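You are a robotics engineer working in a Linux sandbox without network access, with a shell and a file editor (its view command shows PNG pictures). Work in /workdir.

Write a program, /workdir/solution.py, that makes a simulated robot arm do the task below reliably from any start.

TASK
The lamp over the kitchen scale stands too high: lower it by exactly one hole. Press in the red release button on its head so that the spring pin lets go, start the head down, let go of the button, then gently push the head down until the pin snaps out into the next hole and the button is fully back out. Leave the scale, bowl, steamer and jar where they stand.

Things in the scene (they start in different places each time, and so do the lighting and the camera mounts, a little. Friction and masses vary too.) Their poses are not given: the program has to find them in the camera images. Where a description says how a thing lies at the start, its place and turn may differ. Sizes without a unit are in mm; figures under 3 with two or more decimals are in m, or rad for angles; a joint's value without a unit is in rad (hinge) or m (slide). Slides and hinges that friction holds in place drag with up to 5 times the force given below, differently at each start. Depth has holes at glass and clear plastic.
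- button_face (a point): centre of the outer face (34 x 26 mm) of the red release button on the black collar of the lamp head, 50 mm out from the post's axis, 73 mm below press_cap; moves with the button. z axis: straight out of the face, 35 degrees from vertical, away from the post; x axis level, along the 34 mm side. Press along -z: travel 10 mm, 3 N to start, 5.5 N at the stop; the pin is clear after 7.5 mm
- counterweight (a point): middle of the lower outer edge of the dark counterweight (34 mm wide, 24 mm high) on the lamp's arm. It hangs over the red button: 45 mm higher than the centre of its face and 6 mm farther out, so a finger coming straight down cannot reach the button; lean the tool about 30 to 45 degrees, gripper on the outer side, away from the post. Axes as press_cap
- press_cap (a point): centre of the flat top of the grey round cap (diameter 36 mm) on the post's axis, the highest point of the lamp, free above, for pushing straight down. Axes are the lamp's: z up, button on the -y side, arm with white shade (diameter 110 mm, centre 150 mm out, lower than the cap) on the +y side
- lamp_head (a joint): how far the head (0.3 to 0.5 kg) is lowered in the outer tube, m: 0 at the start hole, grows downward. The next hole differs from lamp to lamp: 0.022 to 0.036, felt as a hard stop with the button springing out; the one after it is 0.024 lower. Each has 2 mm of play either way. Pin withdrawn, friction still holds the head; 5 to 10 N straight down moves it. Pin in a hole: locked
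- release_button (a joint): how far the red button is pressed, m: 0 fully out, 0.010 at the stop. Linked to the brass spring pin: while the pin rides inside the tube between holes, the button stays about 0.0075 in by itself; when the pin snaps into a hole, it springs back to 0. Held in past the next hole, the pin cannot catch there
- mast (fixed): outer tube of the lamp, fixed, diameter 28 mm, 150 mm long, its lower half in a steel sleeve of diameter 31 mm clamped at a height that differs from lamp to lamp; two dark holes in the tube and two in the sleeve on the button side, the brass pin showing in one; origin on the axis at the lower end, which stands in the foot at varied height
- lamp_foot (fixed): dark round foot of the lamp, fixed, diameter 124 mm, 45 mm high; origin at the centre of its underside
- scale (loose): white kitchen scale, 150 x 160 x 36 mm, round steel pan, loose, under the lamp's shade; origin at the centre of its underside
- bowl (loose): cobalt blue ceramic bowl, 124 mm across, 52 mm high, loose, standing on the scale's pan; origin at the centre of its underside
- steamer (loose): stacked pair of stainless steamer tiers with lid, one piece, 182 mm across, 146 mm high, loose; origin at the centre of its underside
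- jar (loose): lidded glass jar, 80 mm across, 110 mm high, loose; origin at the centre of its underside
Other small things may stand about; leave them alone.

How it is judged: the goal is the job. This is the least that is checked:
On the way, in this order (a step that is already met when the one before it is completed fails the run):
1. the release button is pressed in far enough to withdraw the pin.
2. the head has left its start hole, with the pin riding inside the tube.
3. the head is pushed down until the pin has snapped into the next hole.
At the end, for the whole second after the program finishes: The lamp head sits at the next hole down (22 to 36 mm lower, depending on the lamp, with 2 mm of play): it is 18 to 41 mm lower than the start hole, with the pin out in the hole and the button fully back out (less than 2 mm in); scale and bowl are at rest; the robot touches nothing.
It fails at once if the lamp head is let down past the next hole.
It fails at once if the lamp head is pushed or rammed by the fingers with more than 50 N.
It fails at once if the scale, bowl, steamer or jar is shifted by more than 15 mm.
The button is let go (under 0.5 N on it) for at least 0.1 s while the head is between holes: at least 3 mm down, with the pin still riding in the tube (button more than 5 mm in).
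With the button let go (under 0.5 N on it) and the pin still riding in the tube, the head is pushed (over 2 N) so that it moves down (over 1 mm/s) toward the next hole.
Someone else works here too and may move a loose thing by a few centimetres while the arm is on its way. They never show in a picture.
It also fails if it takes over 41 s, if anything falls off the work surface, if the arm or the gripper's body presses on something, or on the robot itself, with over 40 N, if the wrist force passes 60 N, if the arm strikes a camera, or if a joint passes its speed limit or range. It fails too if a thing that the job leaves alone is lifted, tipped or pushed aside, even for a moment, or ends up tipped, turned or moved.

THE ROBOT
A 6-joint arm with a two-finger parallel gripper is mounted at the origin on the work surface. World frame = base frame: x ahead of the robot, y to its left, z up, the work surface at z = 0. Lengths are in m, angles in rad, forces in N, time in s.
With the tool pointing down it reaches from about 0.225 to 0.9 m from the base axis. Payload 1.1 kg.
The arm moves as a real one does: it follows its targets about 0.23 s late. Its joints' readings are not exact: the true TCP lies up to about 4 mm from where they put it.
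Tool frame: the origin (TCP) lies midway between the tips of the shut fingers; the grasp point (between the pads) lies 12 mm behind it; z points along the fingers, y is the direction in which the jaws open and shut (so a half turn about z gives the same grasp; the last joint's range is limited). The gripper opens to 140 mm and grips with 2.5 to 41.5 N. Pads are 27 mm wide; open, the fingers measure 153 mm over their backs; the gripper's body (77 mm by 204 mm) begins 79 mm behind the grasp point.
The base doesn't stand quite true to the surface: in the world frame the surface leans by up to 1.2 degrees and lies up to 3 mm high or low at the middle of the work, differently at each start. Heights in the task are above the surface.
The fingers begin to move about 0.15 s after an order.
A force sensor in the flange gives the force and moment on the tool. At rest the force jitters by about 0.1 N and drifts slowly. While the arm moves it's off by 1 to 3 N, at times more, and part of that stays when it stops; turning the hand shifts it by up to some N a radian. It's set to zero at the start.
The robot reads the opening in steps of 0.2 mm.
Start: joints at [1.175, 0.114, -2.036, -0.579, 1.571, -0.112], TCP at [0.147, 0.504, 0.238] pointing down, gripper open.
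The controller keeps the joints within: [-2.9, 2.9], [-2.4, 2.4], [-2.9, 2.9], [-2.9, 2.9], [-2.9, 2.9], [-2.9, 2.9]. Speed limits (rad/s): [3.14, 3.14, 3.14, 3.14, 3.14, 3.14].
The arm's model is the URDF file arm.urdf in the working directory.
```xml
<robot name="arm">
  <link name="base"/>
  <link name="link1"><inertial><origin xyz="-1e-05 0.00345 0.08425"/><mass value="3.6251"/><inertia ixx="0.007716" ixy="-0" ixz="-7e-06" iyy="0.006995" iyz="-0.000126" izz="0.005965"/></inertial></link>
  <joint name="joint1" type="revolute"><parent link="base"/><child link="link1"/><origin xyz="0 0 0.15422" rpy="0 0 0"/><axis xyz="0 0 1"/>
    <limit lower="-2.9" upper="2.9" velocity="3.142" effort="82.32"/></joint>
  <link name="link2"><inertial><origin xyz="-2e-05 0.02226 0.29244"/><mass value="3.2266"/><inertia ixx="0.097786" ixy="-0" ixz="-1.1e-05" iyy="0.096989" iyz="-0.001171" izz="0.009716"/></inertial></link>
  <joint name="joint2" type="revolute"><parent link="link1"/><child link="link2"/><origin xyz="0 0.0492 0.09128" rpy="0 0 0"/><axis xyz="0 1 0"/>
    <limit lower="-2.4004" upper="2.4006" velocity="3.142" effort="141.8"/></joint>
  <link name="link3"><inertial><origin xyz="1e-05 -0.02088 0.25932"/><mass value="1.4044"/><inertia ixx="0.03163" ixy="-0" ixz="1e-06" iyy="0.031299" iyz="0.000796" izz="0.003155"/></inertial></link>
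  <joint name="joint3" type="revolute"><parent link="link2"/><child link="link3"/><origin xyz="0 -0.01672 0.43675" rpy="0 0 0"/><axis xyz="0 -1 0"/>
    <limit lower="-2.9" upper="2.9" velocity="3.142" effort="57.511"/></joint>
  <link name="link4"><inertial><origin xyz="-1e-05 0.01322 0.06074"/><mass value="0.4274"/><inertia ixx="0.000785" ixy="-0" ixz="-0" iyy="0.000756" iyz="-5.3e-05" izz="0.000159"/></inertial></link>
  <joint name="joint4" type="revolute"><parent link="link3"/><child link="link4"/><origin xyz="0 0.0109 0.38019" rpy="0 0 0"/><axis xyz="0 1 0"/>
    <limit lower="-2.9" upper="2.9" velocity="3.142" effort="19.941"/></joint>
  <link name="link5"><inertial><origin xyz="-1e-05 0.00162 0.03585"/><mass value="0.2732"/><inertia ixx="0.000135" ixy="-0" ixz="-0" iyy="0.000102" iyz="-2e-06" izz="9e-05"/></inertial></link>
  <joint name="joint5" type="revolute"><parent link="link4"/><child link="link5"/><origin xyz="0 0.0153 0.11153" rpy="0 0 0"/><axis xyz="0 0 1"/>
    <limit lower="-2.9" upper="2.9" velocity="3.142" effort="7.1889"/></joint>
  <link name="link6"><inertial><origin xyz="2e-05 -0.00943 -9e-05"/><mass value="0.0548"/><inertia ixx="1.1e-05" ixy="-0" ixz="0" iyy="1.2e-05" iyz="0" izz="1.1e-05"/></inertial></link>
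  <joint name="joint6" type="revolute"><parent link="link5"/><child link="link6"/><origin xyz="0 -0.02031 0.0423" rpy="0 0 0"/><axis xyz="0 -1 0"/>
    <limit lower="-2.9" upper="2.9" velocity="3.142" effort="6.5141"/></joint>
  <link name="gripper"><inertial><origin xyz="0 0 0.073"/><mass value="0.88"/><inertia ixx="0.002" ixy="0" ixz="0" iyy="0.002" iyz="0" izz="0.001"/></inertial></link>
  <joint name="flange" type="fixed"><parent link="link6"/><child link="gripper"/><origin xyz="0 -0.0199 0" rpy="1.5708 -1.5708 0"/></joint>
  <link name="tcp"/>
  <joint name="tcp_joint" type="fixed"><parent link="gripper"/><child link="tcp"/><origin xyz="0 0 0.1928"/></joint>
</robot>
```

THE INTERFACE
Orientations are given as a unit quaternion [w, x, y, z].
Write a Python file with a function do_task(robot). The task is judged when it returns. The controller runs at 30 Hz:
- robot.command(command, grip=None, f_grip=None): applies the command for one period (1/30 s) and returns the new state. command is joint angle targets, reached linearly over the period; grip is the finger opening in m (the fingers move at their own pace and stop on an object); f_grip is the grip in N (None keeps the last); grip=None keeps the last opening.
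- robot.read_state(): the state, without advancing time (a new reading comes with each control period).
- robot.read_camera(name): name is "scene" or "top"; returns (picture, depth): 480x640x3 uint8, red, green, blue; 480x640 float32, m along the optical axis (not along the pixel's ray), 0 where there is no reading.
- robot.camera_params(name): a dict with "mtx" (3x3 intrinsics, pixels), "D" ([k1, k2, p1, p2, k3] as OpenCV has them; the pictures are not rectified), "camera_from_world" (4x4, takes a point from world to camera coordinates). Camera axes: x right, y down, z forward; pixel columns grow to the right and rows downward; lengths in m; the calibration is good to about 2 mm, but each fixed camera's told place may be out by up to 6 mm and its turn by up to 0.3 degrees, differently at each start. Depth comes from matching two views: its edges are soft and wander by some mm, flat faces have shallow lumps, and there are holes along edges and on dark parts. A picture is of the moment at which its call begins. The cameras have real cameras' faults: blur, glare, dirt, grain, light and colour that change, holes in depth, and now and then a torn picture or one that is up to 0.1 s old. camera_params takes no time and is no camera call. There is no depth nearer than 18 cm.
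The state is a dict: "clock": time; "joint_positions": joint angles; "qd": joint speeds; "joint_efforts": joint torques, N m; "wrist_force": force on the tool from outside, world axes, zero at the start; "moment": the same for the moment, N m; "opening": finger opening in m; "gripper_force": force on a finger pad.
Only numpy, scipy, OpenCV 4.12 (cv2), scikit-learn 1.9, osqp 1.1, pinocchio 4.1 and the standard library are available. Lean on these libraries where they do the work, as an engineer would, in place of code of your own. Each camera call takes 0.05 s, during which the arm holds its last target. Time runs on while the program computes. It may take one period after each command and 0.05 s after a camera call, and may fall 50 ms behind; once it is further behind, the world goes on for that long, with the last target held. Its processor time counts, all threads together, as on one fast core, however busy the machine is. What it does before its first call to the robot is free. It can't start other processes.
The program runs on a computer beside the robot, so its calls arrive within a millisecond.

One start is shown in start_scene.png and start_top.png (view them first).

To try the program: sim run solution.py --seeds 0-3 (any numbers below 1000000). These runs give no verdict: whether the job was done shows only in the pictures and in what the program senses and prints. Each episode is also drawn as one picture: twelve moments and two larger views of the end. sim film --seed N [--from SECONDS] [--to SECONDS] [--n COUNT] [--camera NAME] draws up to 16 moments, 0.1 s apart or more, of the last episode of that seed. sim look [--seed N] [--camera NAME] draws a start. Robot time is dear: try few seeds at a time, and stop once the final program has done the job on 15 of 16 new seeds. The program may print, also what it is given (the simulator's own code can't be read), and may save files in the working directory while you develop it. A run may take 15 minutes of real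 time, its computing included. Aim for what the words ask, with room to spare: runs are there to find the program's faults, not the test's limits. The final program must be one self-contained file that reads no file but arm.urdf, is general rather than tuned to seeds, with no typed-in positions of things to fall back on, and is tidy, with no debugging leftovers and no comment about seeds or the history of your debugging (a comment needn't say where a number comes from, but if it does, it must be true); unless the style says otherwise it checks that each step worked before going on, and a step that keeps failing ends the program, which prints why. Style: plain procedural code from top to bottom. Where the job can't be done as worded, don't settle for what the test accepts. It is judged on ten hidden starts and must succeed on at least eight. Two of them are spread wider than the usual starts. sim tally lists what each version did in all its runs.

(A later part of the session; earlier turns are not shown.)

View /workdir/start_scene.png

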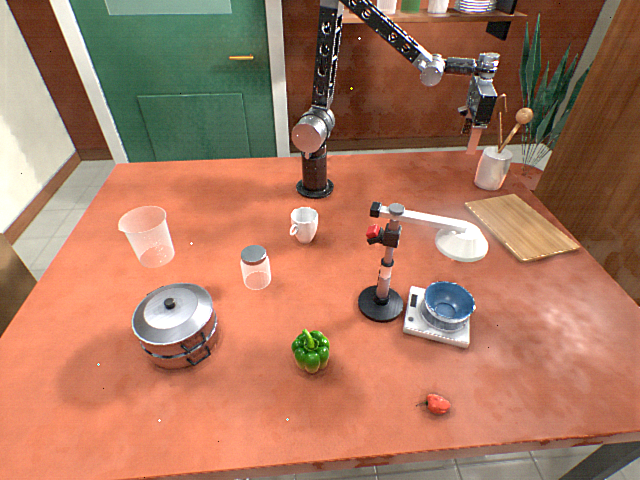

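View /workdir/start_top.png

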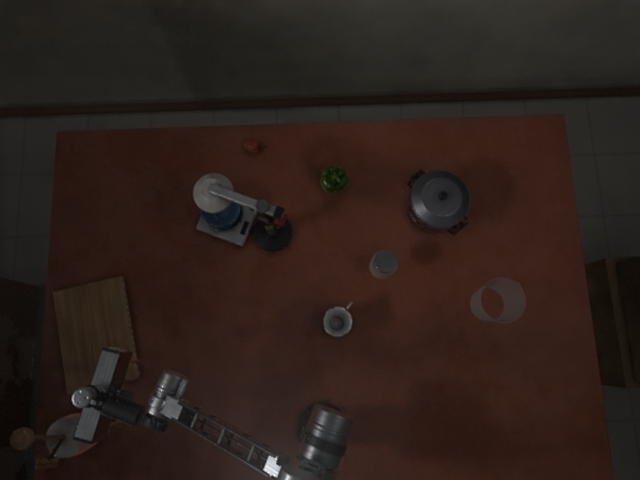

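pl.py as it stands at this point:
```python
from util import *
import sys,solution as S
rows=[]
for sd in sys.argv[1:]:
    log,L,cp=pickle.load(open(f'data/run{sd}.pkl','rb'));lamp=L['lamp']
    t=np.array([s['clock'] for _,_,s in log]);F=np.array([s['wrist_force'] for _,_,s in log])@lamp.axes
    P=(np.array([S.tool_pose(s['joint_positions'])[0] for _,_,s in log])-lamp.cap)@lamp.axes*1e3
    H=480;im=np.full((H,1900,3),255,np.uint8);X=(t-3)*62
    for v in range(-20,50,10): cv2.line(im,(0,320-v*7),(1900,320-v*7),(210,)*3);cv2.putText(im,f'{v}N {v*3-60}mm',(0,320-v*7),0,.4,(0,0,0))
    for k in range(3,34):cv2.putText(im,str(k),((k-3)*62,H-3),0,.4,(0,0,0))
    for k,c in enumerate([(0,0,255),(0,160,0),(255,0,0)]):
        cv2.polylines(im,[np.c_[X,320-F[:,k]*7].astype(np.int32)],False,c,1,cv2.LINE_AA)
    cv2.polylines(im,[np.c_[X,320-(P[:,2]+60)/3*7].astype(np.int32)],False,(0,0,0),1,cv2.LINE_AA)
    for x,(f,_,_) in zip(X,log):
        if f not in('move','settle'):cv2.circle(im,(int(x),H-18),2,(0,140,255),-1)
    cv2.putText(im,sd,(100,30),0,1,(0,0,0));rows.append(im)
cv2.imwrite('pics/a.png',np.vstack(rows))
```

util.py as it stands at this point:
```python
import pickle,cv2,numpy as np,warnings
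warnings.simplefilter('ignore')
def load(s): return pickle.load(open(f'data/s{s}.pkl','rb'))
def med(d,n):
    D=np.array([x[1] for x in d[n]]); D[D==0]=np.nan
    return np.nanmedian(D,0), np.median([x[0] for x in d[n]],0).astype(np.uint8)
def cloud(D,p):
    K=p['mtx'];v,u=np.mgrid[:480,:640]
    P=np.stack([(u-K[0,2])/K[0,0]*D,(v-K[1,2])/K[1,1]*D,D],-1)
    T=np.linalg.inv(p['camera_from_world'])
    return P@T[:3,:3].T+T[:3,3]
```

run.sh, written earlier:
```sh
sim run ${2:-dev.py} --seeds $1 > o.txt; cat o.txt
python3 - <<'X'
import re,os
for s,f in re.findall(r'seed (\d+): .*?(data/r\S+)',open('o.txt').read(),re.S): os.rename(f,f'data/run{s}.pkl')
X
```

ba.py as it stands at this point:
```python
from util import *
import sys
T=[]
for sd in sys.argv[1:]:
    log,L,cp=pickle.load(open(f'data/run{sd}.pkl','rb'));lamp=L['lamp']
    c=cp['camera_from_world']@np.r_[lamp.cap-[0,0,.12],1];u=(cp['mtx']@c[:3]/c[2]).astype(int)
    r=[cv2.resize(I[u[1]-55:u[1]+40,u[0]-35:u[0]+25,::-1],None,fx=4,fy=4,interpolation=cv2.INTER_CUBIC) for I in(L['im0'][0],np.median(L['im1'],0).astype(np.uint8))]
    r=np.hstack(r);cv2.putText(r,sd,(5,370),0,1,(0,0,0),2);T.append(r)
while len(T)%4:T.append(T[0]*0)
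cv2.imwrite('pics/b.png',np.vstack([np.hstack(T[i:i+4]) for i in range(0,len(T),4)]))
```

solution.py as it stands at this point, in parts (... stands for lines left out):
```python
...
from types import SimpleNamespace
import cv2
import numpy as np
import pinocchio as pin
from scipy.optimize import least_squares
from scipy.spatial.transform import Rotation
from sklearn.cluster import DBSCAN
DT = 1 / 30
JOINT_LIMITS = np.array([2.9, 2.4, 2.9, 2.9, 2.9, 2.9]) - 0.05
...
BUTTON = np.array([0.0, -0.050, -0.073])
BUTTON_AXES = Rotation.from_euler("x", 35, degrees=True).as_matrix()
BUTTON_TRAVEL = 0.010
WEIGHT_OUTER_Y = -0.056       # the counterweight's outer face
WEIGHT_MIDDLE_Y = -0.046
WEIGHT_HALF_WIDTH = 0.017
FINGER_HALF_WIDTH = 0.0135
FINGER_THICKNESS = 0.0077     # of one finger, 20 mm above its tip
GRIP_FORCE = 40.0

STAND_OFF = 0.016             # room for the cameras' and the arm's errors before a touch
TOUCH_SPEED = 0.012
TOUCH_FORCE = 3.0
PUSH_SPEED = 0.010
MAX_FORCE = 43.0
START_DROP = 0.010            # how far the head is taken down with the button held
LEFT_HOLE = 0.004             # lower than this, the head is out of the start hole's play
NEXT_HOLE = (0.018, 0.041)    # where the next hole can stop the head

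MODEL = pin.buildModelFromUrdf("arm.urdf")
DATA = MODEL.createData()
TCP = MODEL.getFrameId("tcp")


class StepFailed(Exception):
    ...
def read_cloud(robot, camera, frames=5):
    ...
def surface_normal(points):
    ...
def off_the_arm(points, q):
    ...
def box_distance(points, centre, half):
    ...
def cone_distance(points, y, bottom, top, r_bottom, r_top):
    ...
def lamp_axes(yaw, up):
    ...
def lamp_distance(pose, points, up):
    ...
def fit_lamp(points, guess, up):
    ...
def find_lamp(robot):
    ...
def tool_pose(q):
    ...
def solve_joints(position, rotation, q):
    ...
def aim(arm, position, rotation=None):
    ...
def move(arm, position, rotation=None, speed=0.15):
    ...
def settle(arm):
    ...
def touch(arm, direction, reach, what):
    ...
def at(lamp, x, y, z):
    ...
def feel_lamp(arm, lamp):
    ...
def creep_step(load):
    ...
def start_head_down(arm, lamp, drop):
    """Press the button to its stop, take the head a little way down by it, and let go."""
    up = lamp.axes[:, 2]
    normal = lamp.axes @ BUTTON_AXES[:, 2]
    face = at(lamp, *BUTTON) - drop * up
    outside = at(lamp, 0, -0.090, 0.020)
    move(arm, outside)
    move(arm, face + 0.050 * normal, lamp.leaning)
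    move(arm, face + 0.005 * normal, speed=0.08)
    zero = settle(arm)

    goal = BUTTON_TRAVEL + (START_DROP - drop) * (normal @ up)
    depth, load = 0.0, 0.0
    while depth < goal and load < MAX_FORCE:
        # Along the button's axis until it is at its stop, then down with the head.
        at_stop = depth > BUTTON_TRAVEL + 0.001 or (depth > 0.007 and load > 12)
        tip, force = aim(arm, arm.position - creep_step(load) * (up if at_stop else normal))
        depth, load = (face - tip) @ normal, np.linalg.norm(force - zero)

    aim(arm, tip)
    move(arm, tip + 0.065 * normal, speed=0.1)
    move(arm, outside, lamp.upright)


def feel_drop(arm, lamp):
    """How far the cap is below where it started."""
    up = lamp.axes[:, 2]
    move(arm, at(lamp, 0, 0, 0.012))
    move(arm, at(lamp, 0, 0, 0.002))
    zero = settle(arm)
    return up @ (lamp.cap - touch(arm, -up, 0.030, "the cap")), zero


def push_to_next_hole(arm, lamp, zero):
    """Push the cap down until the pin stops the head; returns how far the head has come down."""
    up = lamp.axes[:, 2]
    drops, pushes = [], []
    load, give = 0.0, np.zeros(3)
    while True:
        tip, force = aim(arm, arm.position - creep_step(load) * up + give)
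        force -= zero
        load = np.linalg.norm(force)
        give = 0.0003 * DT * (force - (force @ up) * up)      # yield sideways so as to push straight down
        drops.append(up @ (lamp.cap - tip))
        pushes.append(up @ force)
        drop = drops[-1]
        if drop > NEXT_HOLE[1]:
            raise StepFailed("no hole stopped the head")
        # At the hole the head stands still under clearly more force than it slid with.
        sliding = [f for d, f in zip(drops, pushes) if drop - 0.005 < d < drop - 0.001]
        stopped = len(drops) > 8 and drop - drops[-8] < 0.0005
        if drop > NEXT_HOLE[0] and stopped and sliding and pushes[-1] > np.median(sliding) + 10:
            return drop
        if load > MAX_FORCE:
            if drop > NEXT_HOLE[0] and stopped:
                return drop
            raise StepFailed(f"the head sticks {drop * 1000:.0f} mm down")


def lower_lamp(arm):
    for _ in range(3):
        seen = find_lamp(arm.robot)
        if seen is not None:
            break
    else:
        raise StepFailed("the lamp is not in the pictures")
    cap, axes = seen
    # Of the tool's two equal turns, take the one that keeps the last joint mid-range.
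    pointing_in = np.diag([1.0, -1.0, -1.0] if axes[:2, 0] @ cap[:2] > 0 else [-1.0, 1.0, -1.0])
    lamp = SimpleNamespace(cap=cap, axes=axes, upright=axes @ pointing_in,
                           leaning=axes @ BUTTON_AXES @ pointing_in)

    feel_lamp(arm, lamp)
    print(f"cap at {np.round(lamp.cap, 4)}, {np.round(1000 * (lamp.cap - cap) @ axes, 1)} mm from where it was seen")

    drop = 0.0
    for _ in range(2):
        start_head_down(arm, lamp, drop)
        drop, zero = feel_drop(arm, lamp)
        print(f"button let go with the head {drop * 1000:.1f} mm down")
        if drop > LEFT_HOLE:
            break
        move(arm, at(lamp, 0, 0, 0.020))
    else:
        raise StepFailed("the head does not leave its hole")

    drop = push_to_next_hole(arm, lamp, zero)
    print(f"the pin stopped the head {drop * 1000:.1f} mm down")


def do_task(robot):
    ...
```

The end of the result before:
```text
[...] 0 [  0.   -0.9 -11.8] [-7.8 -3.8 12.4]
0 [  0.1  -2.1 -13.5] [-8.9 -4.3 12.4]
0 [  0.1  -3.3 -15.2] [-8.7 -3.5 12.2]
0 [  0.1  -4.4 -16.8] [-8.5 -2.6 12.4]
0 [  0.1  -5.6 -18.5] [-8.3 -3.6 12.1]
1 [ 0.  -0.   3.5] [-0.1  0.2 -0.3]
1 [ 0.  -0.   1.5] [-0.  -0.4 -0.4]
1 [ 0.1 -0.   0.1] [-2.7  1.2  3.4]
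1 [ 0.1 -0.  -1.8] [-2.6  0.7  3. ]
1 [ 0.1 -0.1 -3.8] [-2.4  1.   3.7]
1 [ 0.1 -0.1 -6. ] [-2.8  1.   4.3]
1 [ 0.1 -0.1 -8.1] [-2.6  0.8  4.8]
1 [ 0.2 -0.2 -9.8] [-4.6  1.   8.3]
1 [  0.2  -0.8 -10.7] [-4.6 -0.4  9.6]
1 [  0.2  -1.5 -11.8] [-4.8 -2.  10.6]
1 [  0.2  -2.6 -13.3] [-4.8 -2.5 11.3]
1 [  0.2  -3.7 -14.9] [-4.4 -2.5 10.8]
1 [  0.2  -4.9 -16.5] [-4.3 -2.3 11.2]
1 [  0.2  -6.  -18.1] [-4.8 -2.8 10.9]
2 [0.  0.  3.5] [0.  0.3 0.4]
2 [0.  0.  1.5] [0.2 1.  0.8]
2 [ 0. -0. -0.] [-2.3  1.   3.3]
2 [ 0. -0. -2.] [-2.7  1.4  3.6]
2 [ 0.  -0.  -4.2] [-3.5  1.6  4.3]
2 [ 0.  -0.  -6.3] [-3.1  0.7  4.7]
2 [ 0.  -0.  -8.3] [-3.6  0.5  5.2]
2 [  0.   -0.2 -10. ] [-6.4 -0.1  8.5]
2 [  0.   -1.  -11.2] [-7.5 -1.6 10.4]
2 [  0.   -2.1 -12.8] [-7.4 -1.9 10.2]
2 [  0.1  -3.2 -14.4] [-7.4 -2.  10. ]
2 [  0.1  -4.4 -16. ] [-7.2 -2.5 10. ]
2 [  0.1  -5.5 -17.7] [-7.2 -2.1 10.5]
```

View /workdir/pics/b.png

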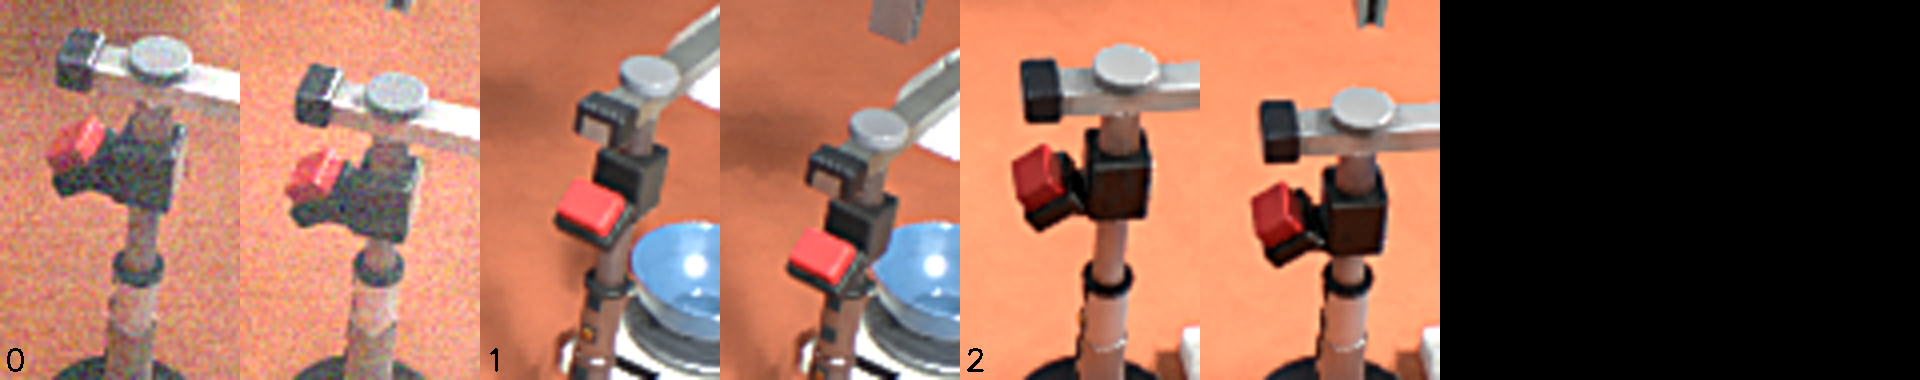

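```bash
cd /workdir; python3 - <<'E'
s=open('solution.py').read()
def rep(a,b):
    global s
    assert s.count(a)==1,a
    s=s.replace(a,b)
rep('''MAX_FORCE = 43.0
''','''MAX_FORCE = 43.0
STOP_FORCE = 8.0              # force beyond sliding that marks a hard stop
SIDE_GIVE = 0.0004            # m/s per N with which the fingers yield to sideways force
''')
rep('''    up = lamp.axes[:, 2]
    normal =''','''    across, _, up = lamp.axes.T
    normal =''')
rep('''    depth, load = 0.0, 0.0
''','''    depth, load, give = 0.0, 0.0, np.zeros(3)
''')
rep('''(up if at_stop else normal))
        depth, load = (face - tip) @ normal, np.linalg.norm(force - zero)
''','''(up if at_stop else normal) + give)
        force -= zero
        depth, load = (face - tip) @ normal, np.linalg.norm(force)
        give = SIDE_GIVE * DT * (force @ across) * across
''')
rep("give = 0.0003 * DT * (force - (force @ up) * up)      # yield sideways so as to push straight down","give = SIDE_GIVE * DT * (force - (force @ up) * up)")
rep('''        stopped = len(drops) > 8 and drop - drops[-8] < 0.0005
        if drop > NEXT_HOLE[0] and stopped and sliding and pushes[-1] > np.median(sliding) + 10:
            return drop
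        if load > MAX_FORCE:
            if drop > NEXT_HOLE[0] and stopped:
                return drop
''','''        firm = load > MAX_FORCE or (len(sliding) > 0 and pushes[-1] > np.median(sliding) + STOP_FORCE)
        still = len(drops) > 8 and drop - drops[-8] < 0.0005
        if firm and still and drop > NEXT_HOLE[0]:
            aim(arm, tip)
            return drop
        if load > MAX_FORCE:
''')
rep('''    """How far the cap is below where it started."""''','''    """Touch the cap; returns how far it is below where it started, and the force sensor's zero."""''')
open('solution.py','w').write(s)
E
cat > reach.py <<'E'
import solution as S,numpy as np
from types import SimpleNamespace as N
class R:
    def __init__(s): s.q=[np.array([1.175,0.114,-2.036,-0.579,1.571,-0.112])]
    def command(s,q,**k): s.q.append(q);return dict(joint_positions=q,wrist_force=np.zeros(3))
    def read_state(s): return dict(joint_positions=s.q[-1])
S.print=lambda *a:(msgs.append(a[0]))
S.touch=lambda arm,d,r,w:arm.position+d*.016
S.push_to_next_hole=lambda *a:.03
for x,y in[(.38,0),(.42,.3),(.45,-.25),(.55,.35),(.7,.2),(.75,0),(.8,0),(.7,-.25)]:
    o=[]
    for yaw in(-90,-60,-30,0,30,60,90):
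        msgs=[];S.find_lamp=lambda r:(np.array([x,y,.34]),S.lamp_axes(np.radians(yaw),np.array([0,0,1.])))
        r=R();S.do_task(r);q=np.array(r.q)
        o.append('FAIL' if any('giving' in m for m in msgs) else '%.1f/%.1f/%.1f'%(abs(np.diff(q,axis=0)).max()*30,abs(q[:,3]).max(),len(q)/30))
    print(x,y,o)
E
python3 reach.py; bash run.sh 3-7;  python3 pl.py 3 4 5 6 7; python3 ba.py 3 4 5 6 7
```

View /workdir/pics/a.png

```text
0.38 0 ['FAIL', '1.8/0.9/14.6', '1.8/0.6/14.6', '1.8/0.6/14.3', '1.7/0.6/14.2', '1.7/0.6/14.4', '1.6/0.6/14.7']
0.42 0.3 ['1.4/1.4/14.6', '1.4/1.7/15.8', '1.4/1.4/14.7', '1.4/0.9/13.9', '1.4/0.6/13.9', '1.4/0.6/13.6', '1.4/0.6/14.2']
0.45 -0.25 ['2.1/1.3/15.5', '2.1/0.8/15.1', '2.1/0.6/14.9', '2.0/0.6/14.9', '1.9/0.6/15.3', '1.8/0.6/15.4', '1.7/0.6/15.1']
0.55 0.35 ['1.4/1.4/14.8', '1.4/1.6/15.9', '1.4/1.4/14.8', '1.4/0.8/14.1', '1.4/0.6/14.1', '1.4/0.6/14.0', '1.4/0.7/14.7']
0.7 0.2 ['1.5/1.5/15.5', '1.4/1.4/15.5', '1.4/1.1/14.7', '1.4/0.6/14.6', '1.4/0.6/14.4', 'FAIL', 'FAIL']
0.75 0 ['1.4/1.5/16.0', '1.4/1.2/15.6', '1.4/0.7/15.0', '1.4/0.6/14.9', '1.4/0.7/15.3', 'FAIL', 'FAIL']
seed 3: ran (29.24 s, 0.21 s of it while the program computed)
  peaks (forces smoothed over 0.04 s; joint_speed as a share of its limit): {'wrist_N': 26.7, 'joint_speed': 0.5}
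  printed:
    cap at [5.164e-01 5.000e-04 3.280e-01], [-2.8  2.   6.4] mm from where it was seen
    button let go with the head 10.7 mm down
    the pin stopped the head 36.9 mm down
    data/r216933238_10898.pkl
seed 4: ran (28.82 s, 0.19 s of it while the program computed)
  peaks (forces smoothed over 0.04 s; joint_speed as a share of its limit): {'wrist_N': 25.22, 'joint_speed': 0.47}
  printed:
    cap at [0.5562 0.0054 0.3402], [1.3 2.9 2.6] mm from where it was seen
    button let go with the head 10.8 mm down
    the pin stopped the head 30.8 mm down
    data/r216934928_10899.pkl
seed 5: ran (28.85 s, 0.15 s of it while the program computed)
  peaks (forces smoothed over 0.04 s; joint_speed as a share of its limit): {'wrist_N': 21.64, 'joint_speed': 0.42}
  printed:
    cap at [ 0.6672 -0.015   0.3282], [-1.4  5.8  3.2] mm from where it was seen
    button let go with the head 11.0 mm down
    the pin stopped the head 24.4 mm down
    data/r216933320_10901.pkl
seed 6: ran (29.49 s, 0.12 s of it while the program computed)
  peaks (forces smoothed over 0.04 s; joint_speed as a share of its limit): {'wrist_N': 27.12, 'joint_speed': 0.48}
  printed:
    cap at [0.4797 0.0291 0.3378], [-3.1  3.4  2.1] mm from where it was seen
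    button let go with the head 11.3 mm down
    the pin stopped the head 36.7 mm down
    data/r216932249_10900.pkl
seed 7: ran (28.79 s, 0.23 s of it while the program computed)
  peaks (forces smoothed over 0.04 s; joint_speed as a share of its limit): {'wrist_N': 23.26, 'joint_speed': 0.42}
  printed:
    cap at [0.59   0.1157 0.3243], [1.7 1.7 1.4] mm from where it was seen
    button let go with the head 11.2 mm down
    the pin stopped the head 31.8 mm down
    data/r216975029_12404.pkl
seed 3 drawn, picture: /workdir/pics/film_21_3.png
seed 4 drawn, picture: /workdir/pics/film_21_4.png
seed 5 drawn, picture: /workdir/pics/film_21_5.png
seed 6 drawn, picture: /workdir/pics/film_21_6.png
seed 7 drawn, picture: /workdir/pics/film_21_7.png
5 run
Traceback (most recent call last):
  File "/workdir/reach.py", line 14, in <module>
    r=R();S.do_task(r);q=np.array(r.q)
          ~~~~~~~~~^^^
  File "/workdir/solution.py", line 385, in do_task
    move(arm, arm.position - 0.07 * arm.rotation[:, 2], speed=0.08)
    ~~~~^^^^^^^^^^^^^^^^^^^^^^^^^^^^^^^^^^^^^^^^^^^^^^^^^^^^^^^^^^^
  File "/workdir/solution.py", line 209, in move
    joint_travel = abs(solve_joints(position, rotation, arm.q) - arm.q).max()
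                       ~~~~~~~~~~~~^^^^^^^^^^^^^^^^^^^^^^^^^^^
  File "/workdir/solution.py", line 191, in solve_joints
    raise StepFailed(f"the arm cannot reach {np.round(position, 3)}")
solution.StepFailed: the arm cannot reach [ 0.878 -0.045  0.43 ]
```

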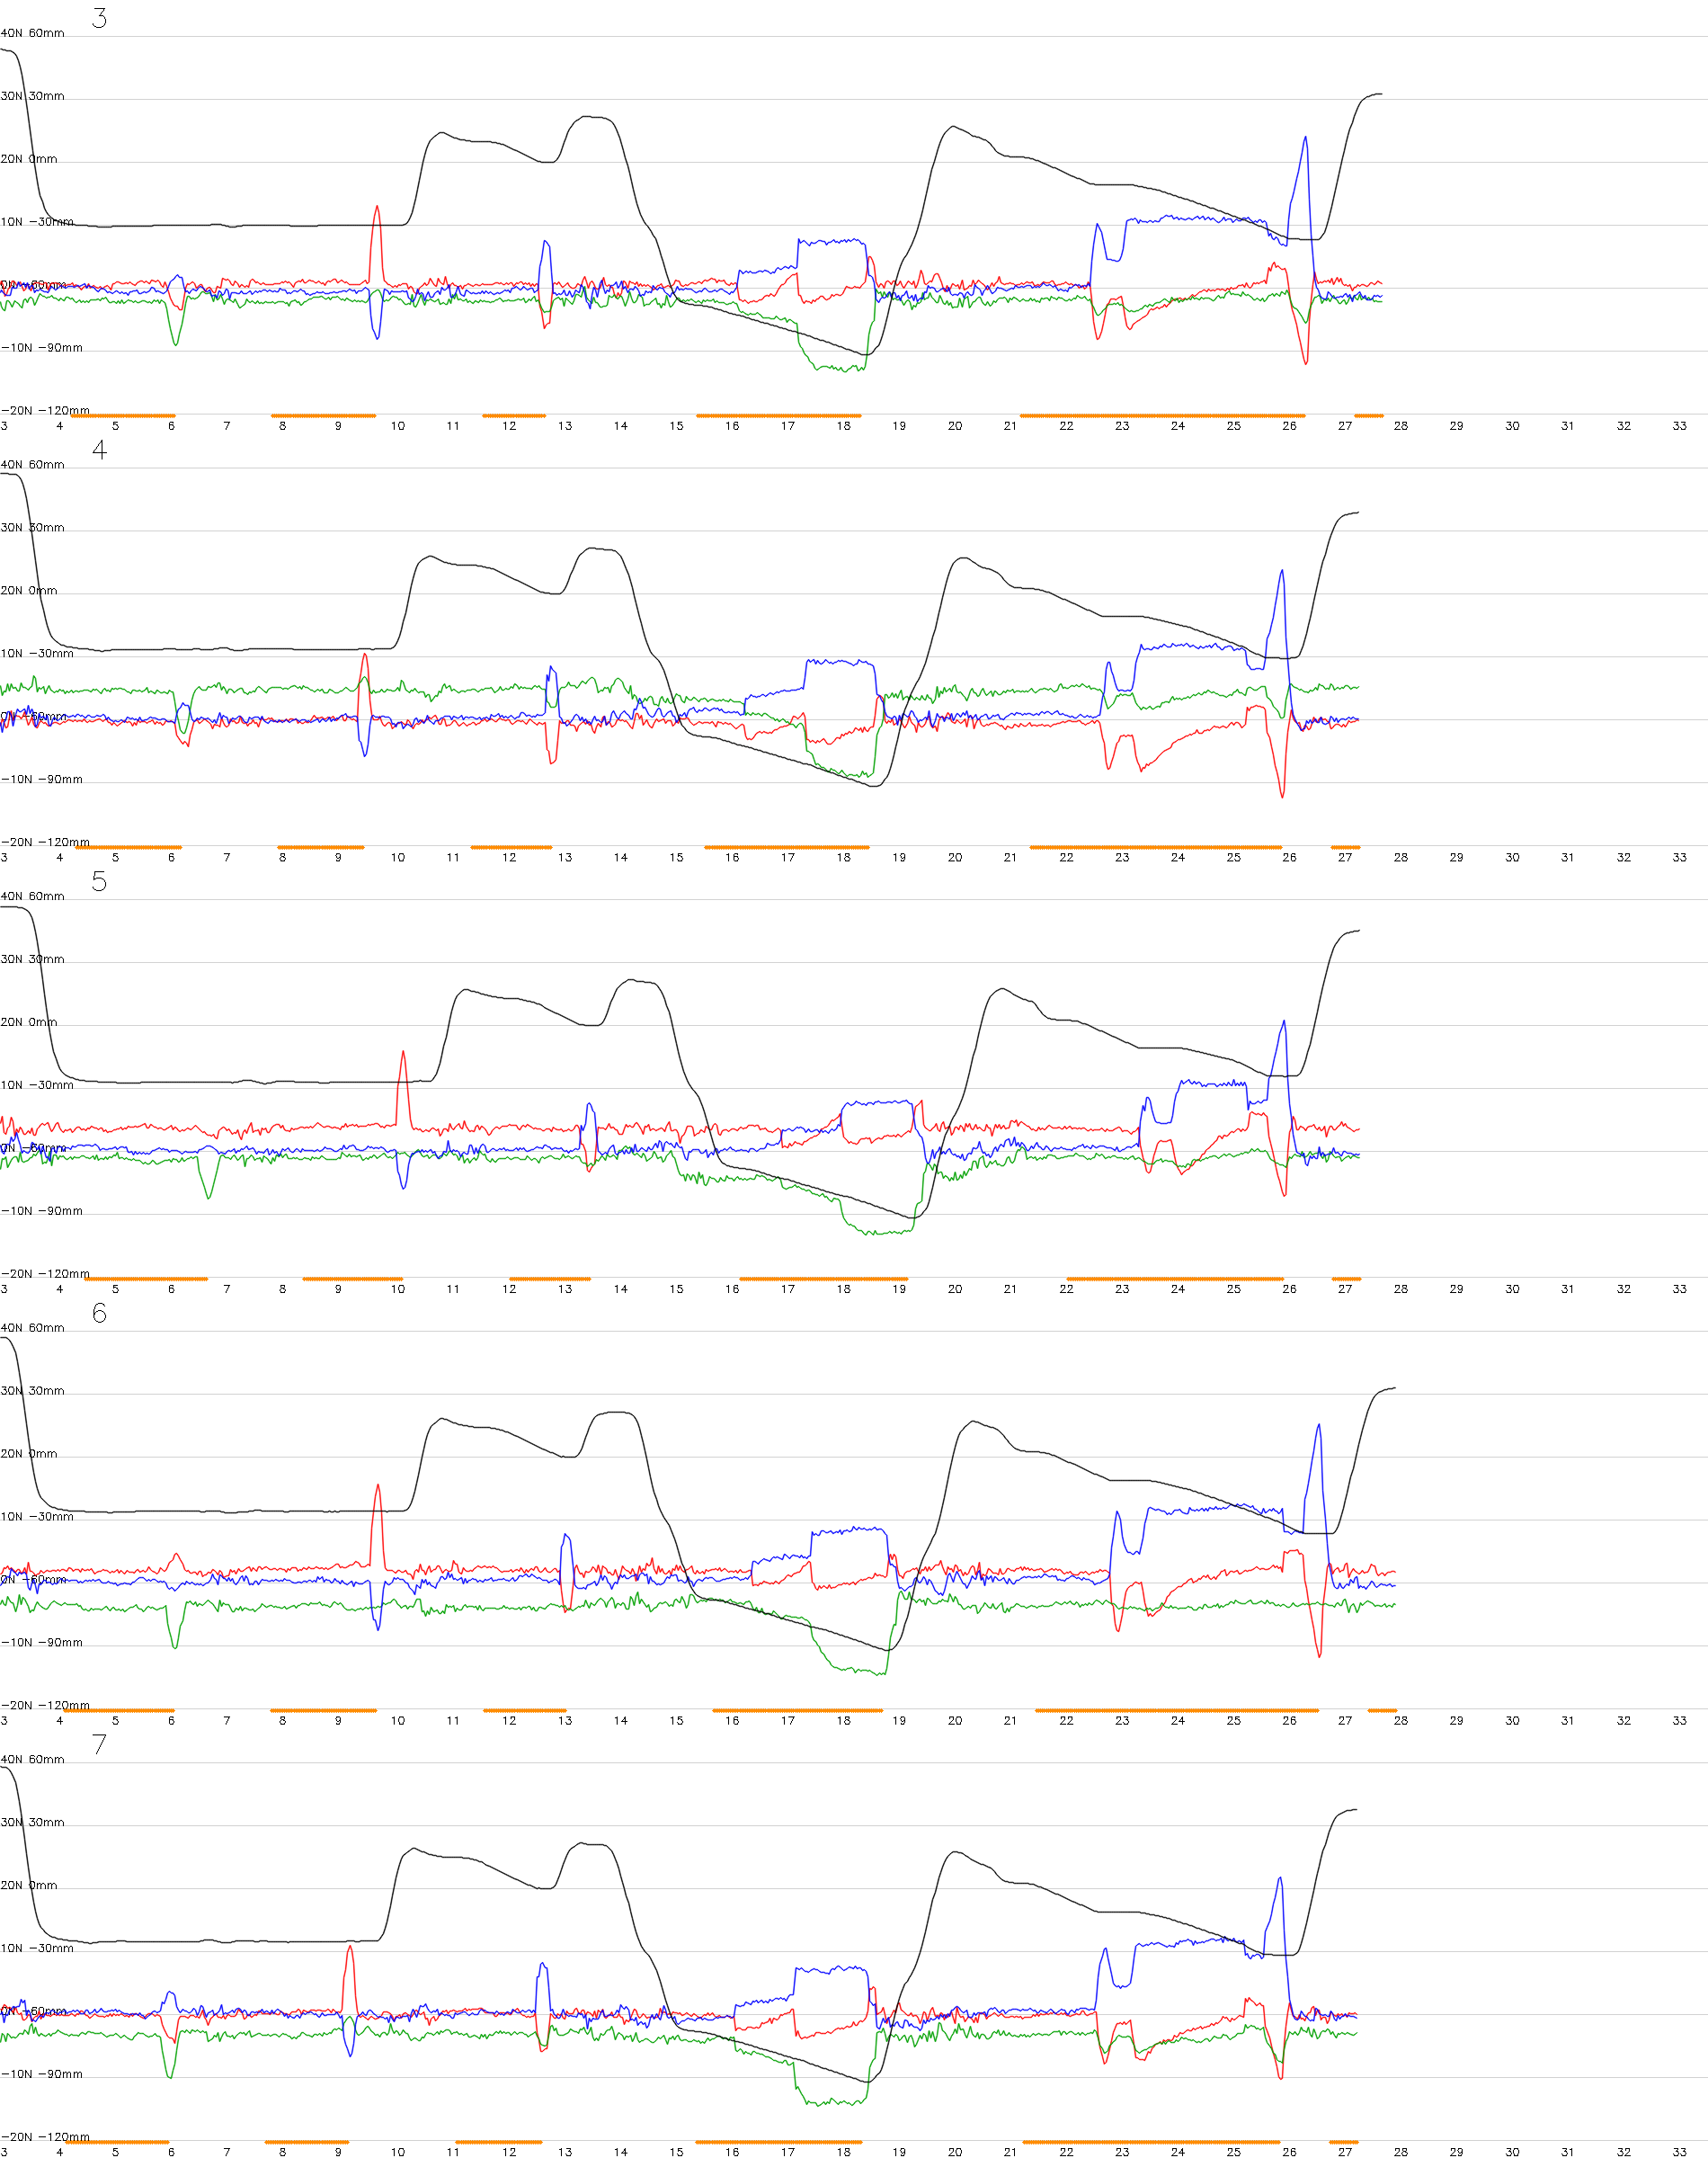

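```bash
cd /workdir; python3 - <<'E'
from util import *
import itertools
for sd in range(8):
    log,L,cp=pickle.load(open(f'data/run{sd}.pkl','rb'));o=[]
    for f,g in itertools.groupby(log,lambda e:e[0]):
        if f=='touch':
            F=np.array([s['wrist_force'] for _,_,s in g])[:-9]
            o.append(max(abs(F[i]-np.median(F[max(0,i-15):max(1,i-3)],0)).max() for i in range(len(F))))
    print(sd,np.round(o,1))
s=open('solution.py').read()
s=s.replace('''    print(f"cap at {np.round(lamp.cap, 4)}, {np.round(1000 * (lamp.cap - cap) @ axes, 1)} mm from where it was seen")
''','''    print(f"cap found {np.linalg.norm(lamp.cap - cap) * 1000:.1f} mm from where it was seen")
''').replace("arm.position - 0.07 * arm.rotation","arm.position - 0.05 * arm.rotation")
open('solution.py','w').write(s)
E
sed -n '1,45p;175,400p' solution.py
```

View /workdir/pics/b.png

```text
0 [1.  1.  1.2 1.1]
1 [1.  0.9 0.9 0.9]
2 [1.2 1.1 0.8 0.9]
3 [1.  0.8 1.  1. ]
4 [0.8 1.  1.1 0.9]
5 [1.1 1.  0.8 0.9]
6 [1.  0.9 1.  1. ]
7 [0.8 1.1 1.  0.7]
"""Lower the lamp head by one hole.

The depth cameras give the lamp's pose to about a centimetre; three light touches refine it.
The shut fingers then press the button, start the head down, let go, and push the cap to the next hole.
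"""
from types import SimpleNamespace

import cv2
import numpy as np
import pinocchio as pin
from scipy.optimize import least_squares
from scipy.spatial.transform import Rotation
from sklearn.cluster import DBSCAN

DT = 1 / 30
JOINT_LIMITS = np.array([2.9, 2.4, 2.9, 2.9, 2.9, 2.9]) - 0.05

# Lamp frame: origin on top of the cap, z up the post, shade towards +y, button towards -y.
BUTTON = np.array([0.0, -0.050, -0.073])
BUTTON_AXES = Rotation.from_euler("x", 35, degrees=True).as_matrix()
BUTTON_TRAVEL = 0.010
WEIGHT_OUTER_Y = -0.056       # the counterweight's outer face
WEIGHT_MIDDLE_Y = -0.046
WEIGHT_HALF_WIDTH = 0.017

FINGER_HALF_WIDTH = 0.0135
FINGER_THICKNESS = 0.0077     # of one finger, 20 mm above its tip
GRIP_FORCE = 40.0

STAND_OFF = 0.016             # room for the cameras' and the arm's errors before a touch
TOUCH_SPEED = 0.012
TOUCH_FORCE = 3.0
PUSH_SPEED = 0.010
MAX_FORCE = 43.0
STOP_FORCE = 8.0              # force beyond sliding that marks a hard stop
SIDE_GIVE = 0.0004            # m/s per N with which the fingers yield to sideways force
START_DROP = 0.010            # how far the head is taken down with the button held
LEFT_HOLE = 0.004             # lower than this, the head is out of the start hole's play
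NEXT_HOLE = (0.018, 0.041)    # where the next hole can stop the head

MODEL = pin.buildModelFromUrdf("arm.urdf")
DATA = MODEL.createData()
TCP = MODEL.getFrameId("tcp")


# ---------------------------------------------------------------- moving

def tool_pose(q):
    pin.framesForwardKinematics(MODEL, DATA, np.asarray(q))
    return DATA.oMf[TCP].translation.copy(), DATA.oMf[TCP].rotation.copy()


def solve_joints(position, rotation, q):
    for _ in range(50):
        p, r = tool_pose(q)
        error = np.concatenate([position - p, pin.log3(rotation @ r.T)])
        if np.linalg.norm(error) < 1e-6 and np.all(abs(q) < JOINT_LIMITS):
            return q
        jacobian = pin.computeFrameJacobian(MODEL, DATA, q, TCP, pin.LOCAL_WORLD_ALIGNED)
        change = np.linalg.solve(jacobian.T @ jacobian + 1e-6 * np.eye(6), jacobian.T @ error)
        q = q + change / max(1, abs(change).max() / 0.3)
    raise StepFailed(f"the arm cannot reach {np.round(position, 3)}")


def aim(arm, position, rotation=None):
    """Send the shut fingers towards a pose for one period; returns the measured tip and force."""
    arm.position = position
    if rotation is not None:
        arm.rotation = rotation
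    arm.q = solve_joints(arm.position, arm.rotation, arm.q)
    state = arm.robot.command(arm.q, grip=0.0, f_grip=GRIP_FORCE)
    return tool_pose(state["joint_positions"])[0], np.array(state["wrist_force"])


def move(arm, position, rotation=None, speed=0.15):
    """Move the target smoothly along a straight line; speed is the mean speed."""
    start, start_rotation = arm.position, arm.rotation
    rotation = start_rotation if rotation is None else rotation
    turn = pin.log3(rotation @ start_rotation.T)
    joint_travel = abs(solve_joints(position, rotation, arm.q) - arm.q).max()
    duration = max(np.linalg.norm(position - start) / speed, joint_travel / 0.9, 0.35)
    steps = int(np.ceil(duration / DT))
    for i in range(1, steps + 1):
        s = 0.5 - 0.5 * np.cos(np.pi * i / steps)
        aim(arm, start + s * (position - start), pin.exp3(s * turn) @ start_rotation)


def settle(arm):
    """Wait for the arm to catch up with its target; returns the force sensor's reading there."""
    forces = []
    for _ in range(30):
        tip, force = aim(arm, arm.position)
        if np.linalg.norm(tip - arm.position) < 0.0015:
            forces.append(force)
        if len(forces) == 5:
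            return np.median(forces, axis=0)
    raise StepFailed("something keeps the arm from its target")


def touch(arm, direction, reach, what):
    """Creep along direction until the fingers meet something; returns where the tip was then."""
    readings = [settle(arm)] * 15
    start = arm.position
    felt = []
    for i in range(1, int(reach / TOUCH_SPEED / DT) + 10):
        tip, force = aim(arm, start + direction * TOUCH_SPEED * DT * i)
        readings.append(force)
        # The sensor's zero wanders, so a contact is a rise over the recent past.
        rise = -(force - np.median(readings[-16:-4], axis=0)) @ direction
        felt = felt + [tip] if rise > TOUCH_FORCE else []
        if len(felt) == 2:
            aim(arm, tip - 0.002 * direction)
            return felt[0]
    raise StepFailed(f"the fingers did not meet {what}")


# ---------------------------------------------------------------- the job

def at(lamp, x, y, z):
    return lamp.cap + lamp.axes @ [x, y, z]


def feel_lamp(arm, lamp):
    """Correct the seen position by touching the counterweight's end and side, then the cap."""
    x, y, up = lamp.axes.T
    level, clear = -0.024, 0.022

    end = WEIGHT_OUTER_Y - FINGER_THICKNESS
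    move(arm, np.array([*arm.position[:2], max(arm.position[2], lamp.cap[2] + 0.06)]), speed=0.25)
    move(arm, at(lamp, 0, end - STAND_OFF - 0.005, 0.06), lamp.upright, speed=0.4)
    move(arm, at(lamp, 0, end - STAND_OFF, level))
    tip = touch(arm, y, 2 * STAND_OFF, "the counterweight's end")
    lamp.cap = lamp.cap + y * (y @ (tip - at(lamp, 0, end, 0)))

    side = WEIGHT_HALF_WIDTH + FINGER_HALF_WIDTH
    move(arm, at(lamp, 0, end - 0.008, level))
    move(arm, at(lamp, side + STAND_OFF + 0.003, end - 0.008, level), speed=0.1)
    move(arm, at(lamp, side + STAND_OFF, WEIGHT_MIDDLE_Y, level), speed=0.06)
    tip = touch(arm, -x, 2 * STAND_OFF, "the counterweight's side")
    lamp.cap = lamp.cap + x * (x @ (tip - at(lamp, side, 0, 0)))

    move(arm, at(lamp, side + 0.008, WEIGHT_MIDDLE_Y, level))
    move(arm, at(lamp, side + 0.008, WEIGHT_MIDDLE_Y, clear), speed=0.1)
    move(arm, at(lamp, 0, 0, STAND_OFF), speed=0.1)
    tip = touch(arm, -up, 2 * STAND_OFF, "the cap")
    lamp.cap = lamp.cap + up * (up @ (tip - lamp.cap))
    move(arm, at(lamp, 0, 0, clear))


def creep_step(load):
    """One period's advance when pushing, shorter as the load nears its limit."""
    return PUSH_SPEED * DT * np.clip((MAX_FORCE + 5 - load) / 20, 0.25, 1)


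def start_head_down(arm, lamp, drop):
    """Press the button to its stop, take the head a little way down by it, and let go."""
    across, _, up = lamp.axes.T
    normal = lamp.axes @ BUTTON_AXES[:, 2]
    face = at(lamp, *BUTTON) - drop * up
    outside = at(lamp, 0, -0.090, 0.020)
    move(arm, outside)
    move(arm, face + 0.050 * normal, lamp.leaning)
    move(arm, face + 0.005 * normal, speed=0.08)
    zero = settle(arm)

    goal = BUTTON_TRAVEL + (START_DROP - drop) * (normal @ up)
    depth, load, give = 0.0, 0.0, np.zeros(3)
    while depth < goal and load < MAX_FORCE:
        # Along the button's axis until it is at its stop, then down with the head.
        at_stop = depth > BUTTON_TRAVEL + 0.001 or (depth > 0.007 and load > 12)
        tip, force = aim(arm, arm.position - creep_step(load) * (up if at_stop else normal) + give)
        force -= zero
        depth, load = (face - tip) @ normal, np.linalg.norm(force)
        give = SIDE_GIVE * DT * (force @ across) * across

    aim(arm, tip)
    move(arm, tip + 0.065 * normal, speed=0.1)
    move(arm, outside, lamp.upright)


def feel_drop(arm, lamp):
    """Touch the cap; returns how far it is below where it started, and the force sensor's zero."""
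    up = lamp.axes[:, 2]
    move(arm, at(lamp, 0, 0, 0.012))
    move(arm, at(lamp, 0, 0, 0.002))
    zero = settle(arm)
    return up @ (lamp.cap - touch(arm, -up, 0.030, "the cap")), zero


def push_to_next_hole(arm, lamp, zero):
    """Push the cap down until the pin stops the head; returns how far the head has come down."""
    up = lamp.axes[:, 2]
    drops, pushes = [], []
    load, give = 0.0, np.zeros(3)
    while True:
        tip, force = aim(arm, arm.position - creep_step(load) * up + give)
        force -= zero
        load = np.linalg.norm(force)
        give = SIDE_GIVE * DT * (force - (force @ up) * up)
        drops.append(up @ (lamp.cap - tip))
        pushes.append(up @ force)
        drop = drops[-1]
        if drop > NEXT_HOLE[1]:
            raise StepFailed("no hole stopped the head")
        # At the hole the head stands still under clearly more force than it slid with.
        sliding = [f for d, f in zip(drops, pushes) if drop - 0.005 < d < drop - 0.001]
        firm = load > MAX_FORCE or (len(sliding) > 0 and pushes[-1] > np.median(sliding) + STOP_FORCE)
        still = len(drops) > 8 and drop - drops[-8] < 0.0005
        if firm and still and drop > NEXT_HOLE[0]:
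            aim(arm, tip)
            return drop
        if load > MAX_FORCE:
            raise StepFailed(f"the head sticks {drop * 1000:.0f} mm down")


def lower_lamp(arm):
    for _ in range(3):
        seen = find_lamp(arm.robot)
        if seen is not None:
            break
    else:
        raise StepFailed("the lamp is not in the pictures")
    cap, axes = seen
    # Of the tool's two equal turns, take the one that keeps the last joint mid-range.
    pointing_in = np.diag([1.0, -1.0, -1.0] if axes[:2, 0] @ cap[:2] > 0 else [-1.0, 1.0, -1.0])
    lamp = SimpleNamespace(cap=cap, axes=axes, upright=axes @ pointing_in,
                           leaning=axes @ BUTTON_AXES @ pointing_in)

    feel_lamp(arm, lamp)
    print(f"cap found {np.linalg.norm(lamp.cap - cap) * 1000:.1f} mm from where it was seen")

    drop = 0.0
    for _ in range(2):
        start_head_down(arm, lamp, drop)
        drop, zero = feel_drop(arm, lamp)
        print(f"button let go with the head {drop * 1000:.1f} mm down")
        if drop > LEFT_HOLE:
            break
        move(arm, at(lamp, 0, 0, 0.020))
    else:
        raise StepFailed("the head does not leave its hole")

    drop = push_to_next_hole(arm, lamp, zero)
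    print(f"the pin stopped the head {drop * 1000:.1f} mm down")


def do_task(robot):
    q = np.array(robot.read_state()["joint_positions"])
    position, rotation = tool_pose(q)
    arm = SimpleNamespace(robot=robot, q=q, position=position, rotation=rotation)
    try:
        lower_lamp(arm)
    except StepFailed as reason:
        print(f"giving up: {reason}")
    # Back off along the fingers so that nothing is touched at the end.
    move(arm, arm.position - 0.05 * arm.rotation[:, 2], speed=0.08)
    for _ in range(15):
        aim(arm, arm.position)
```

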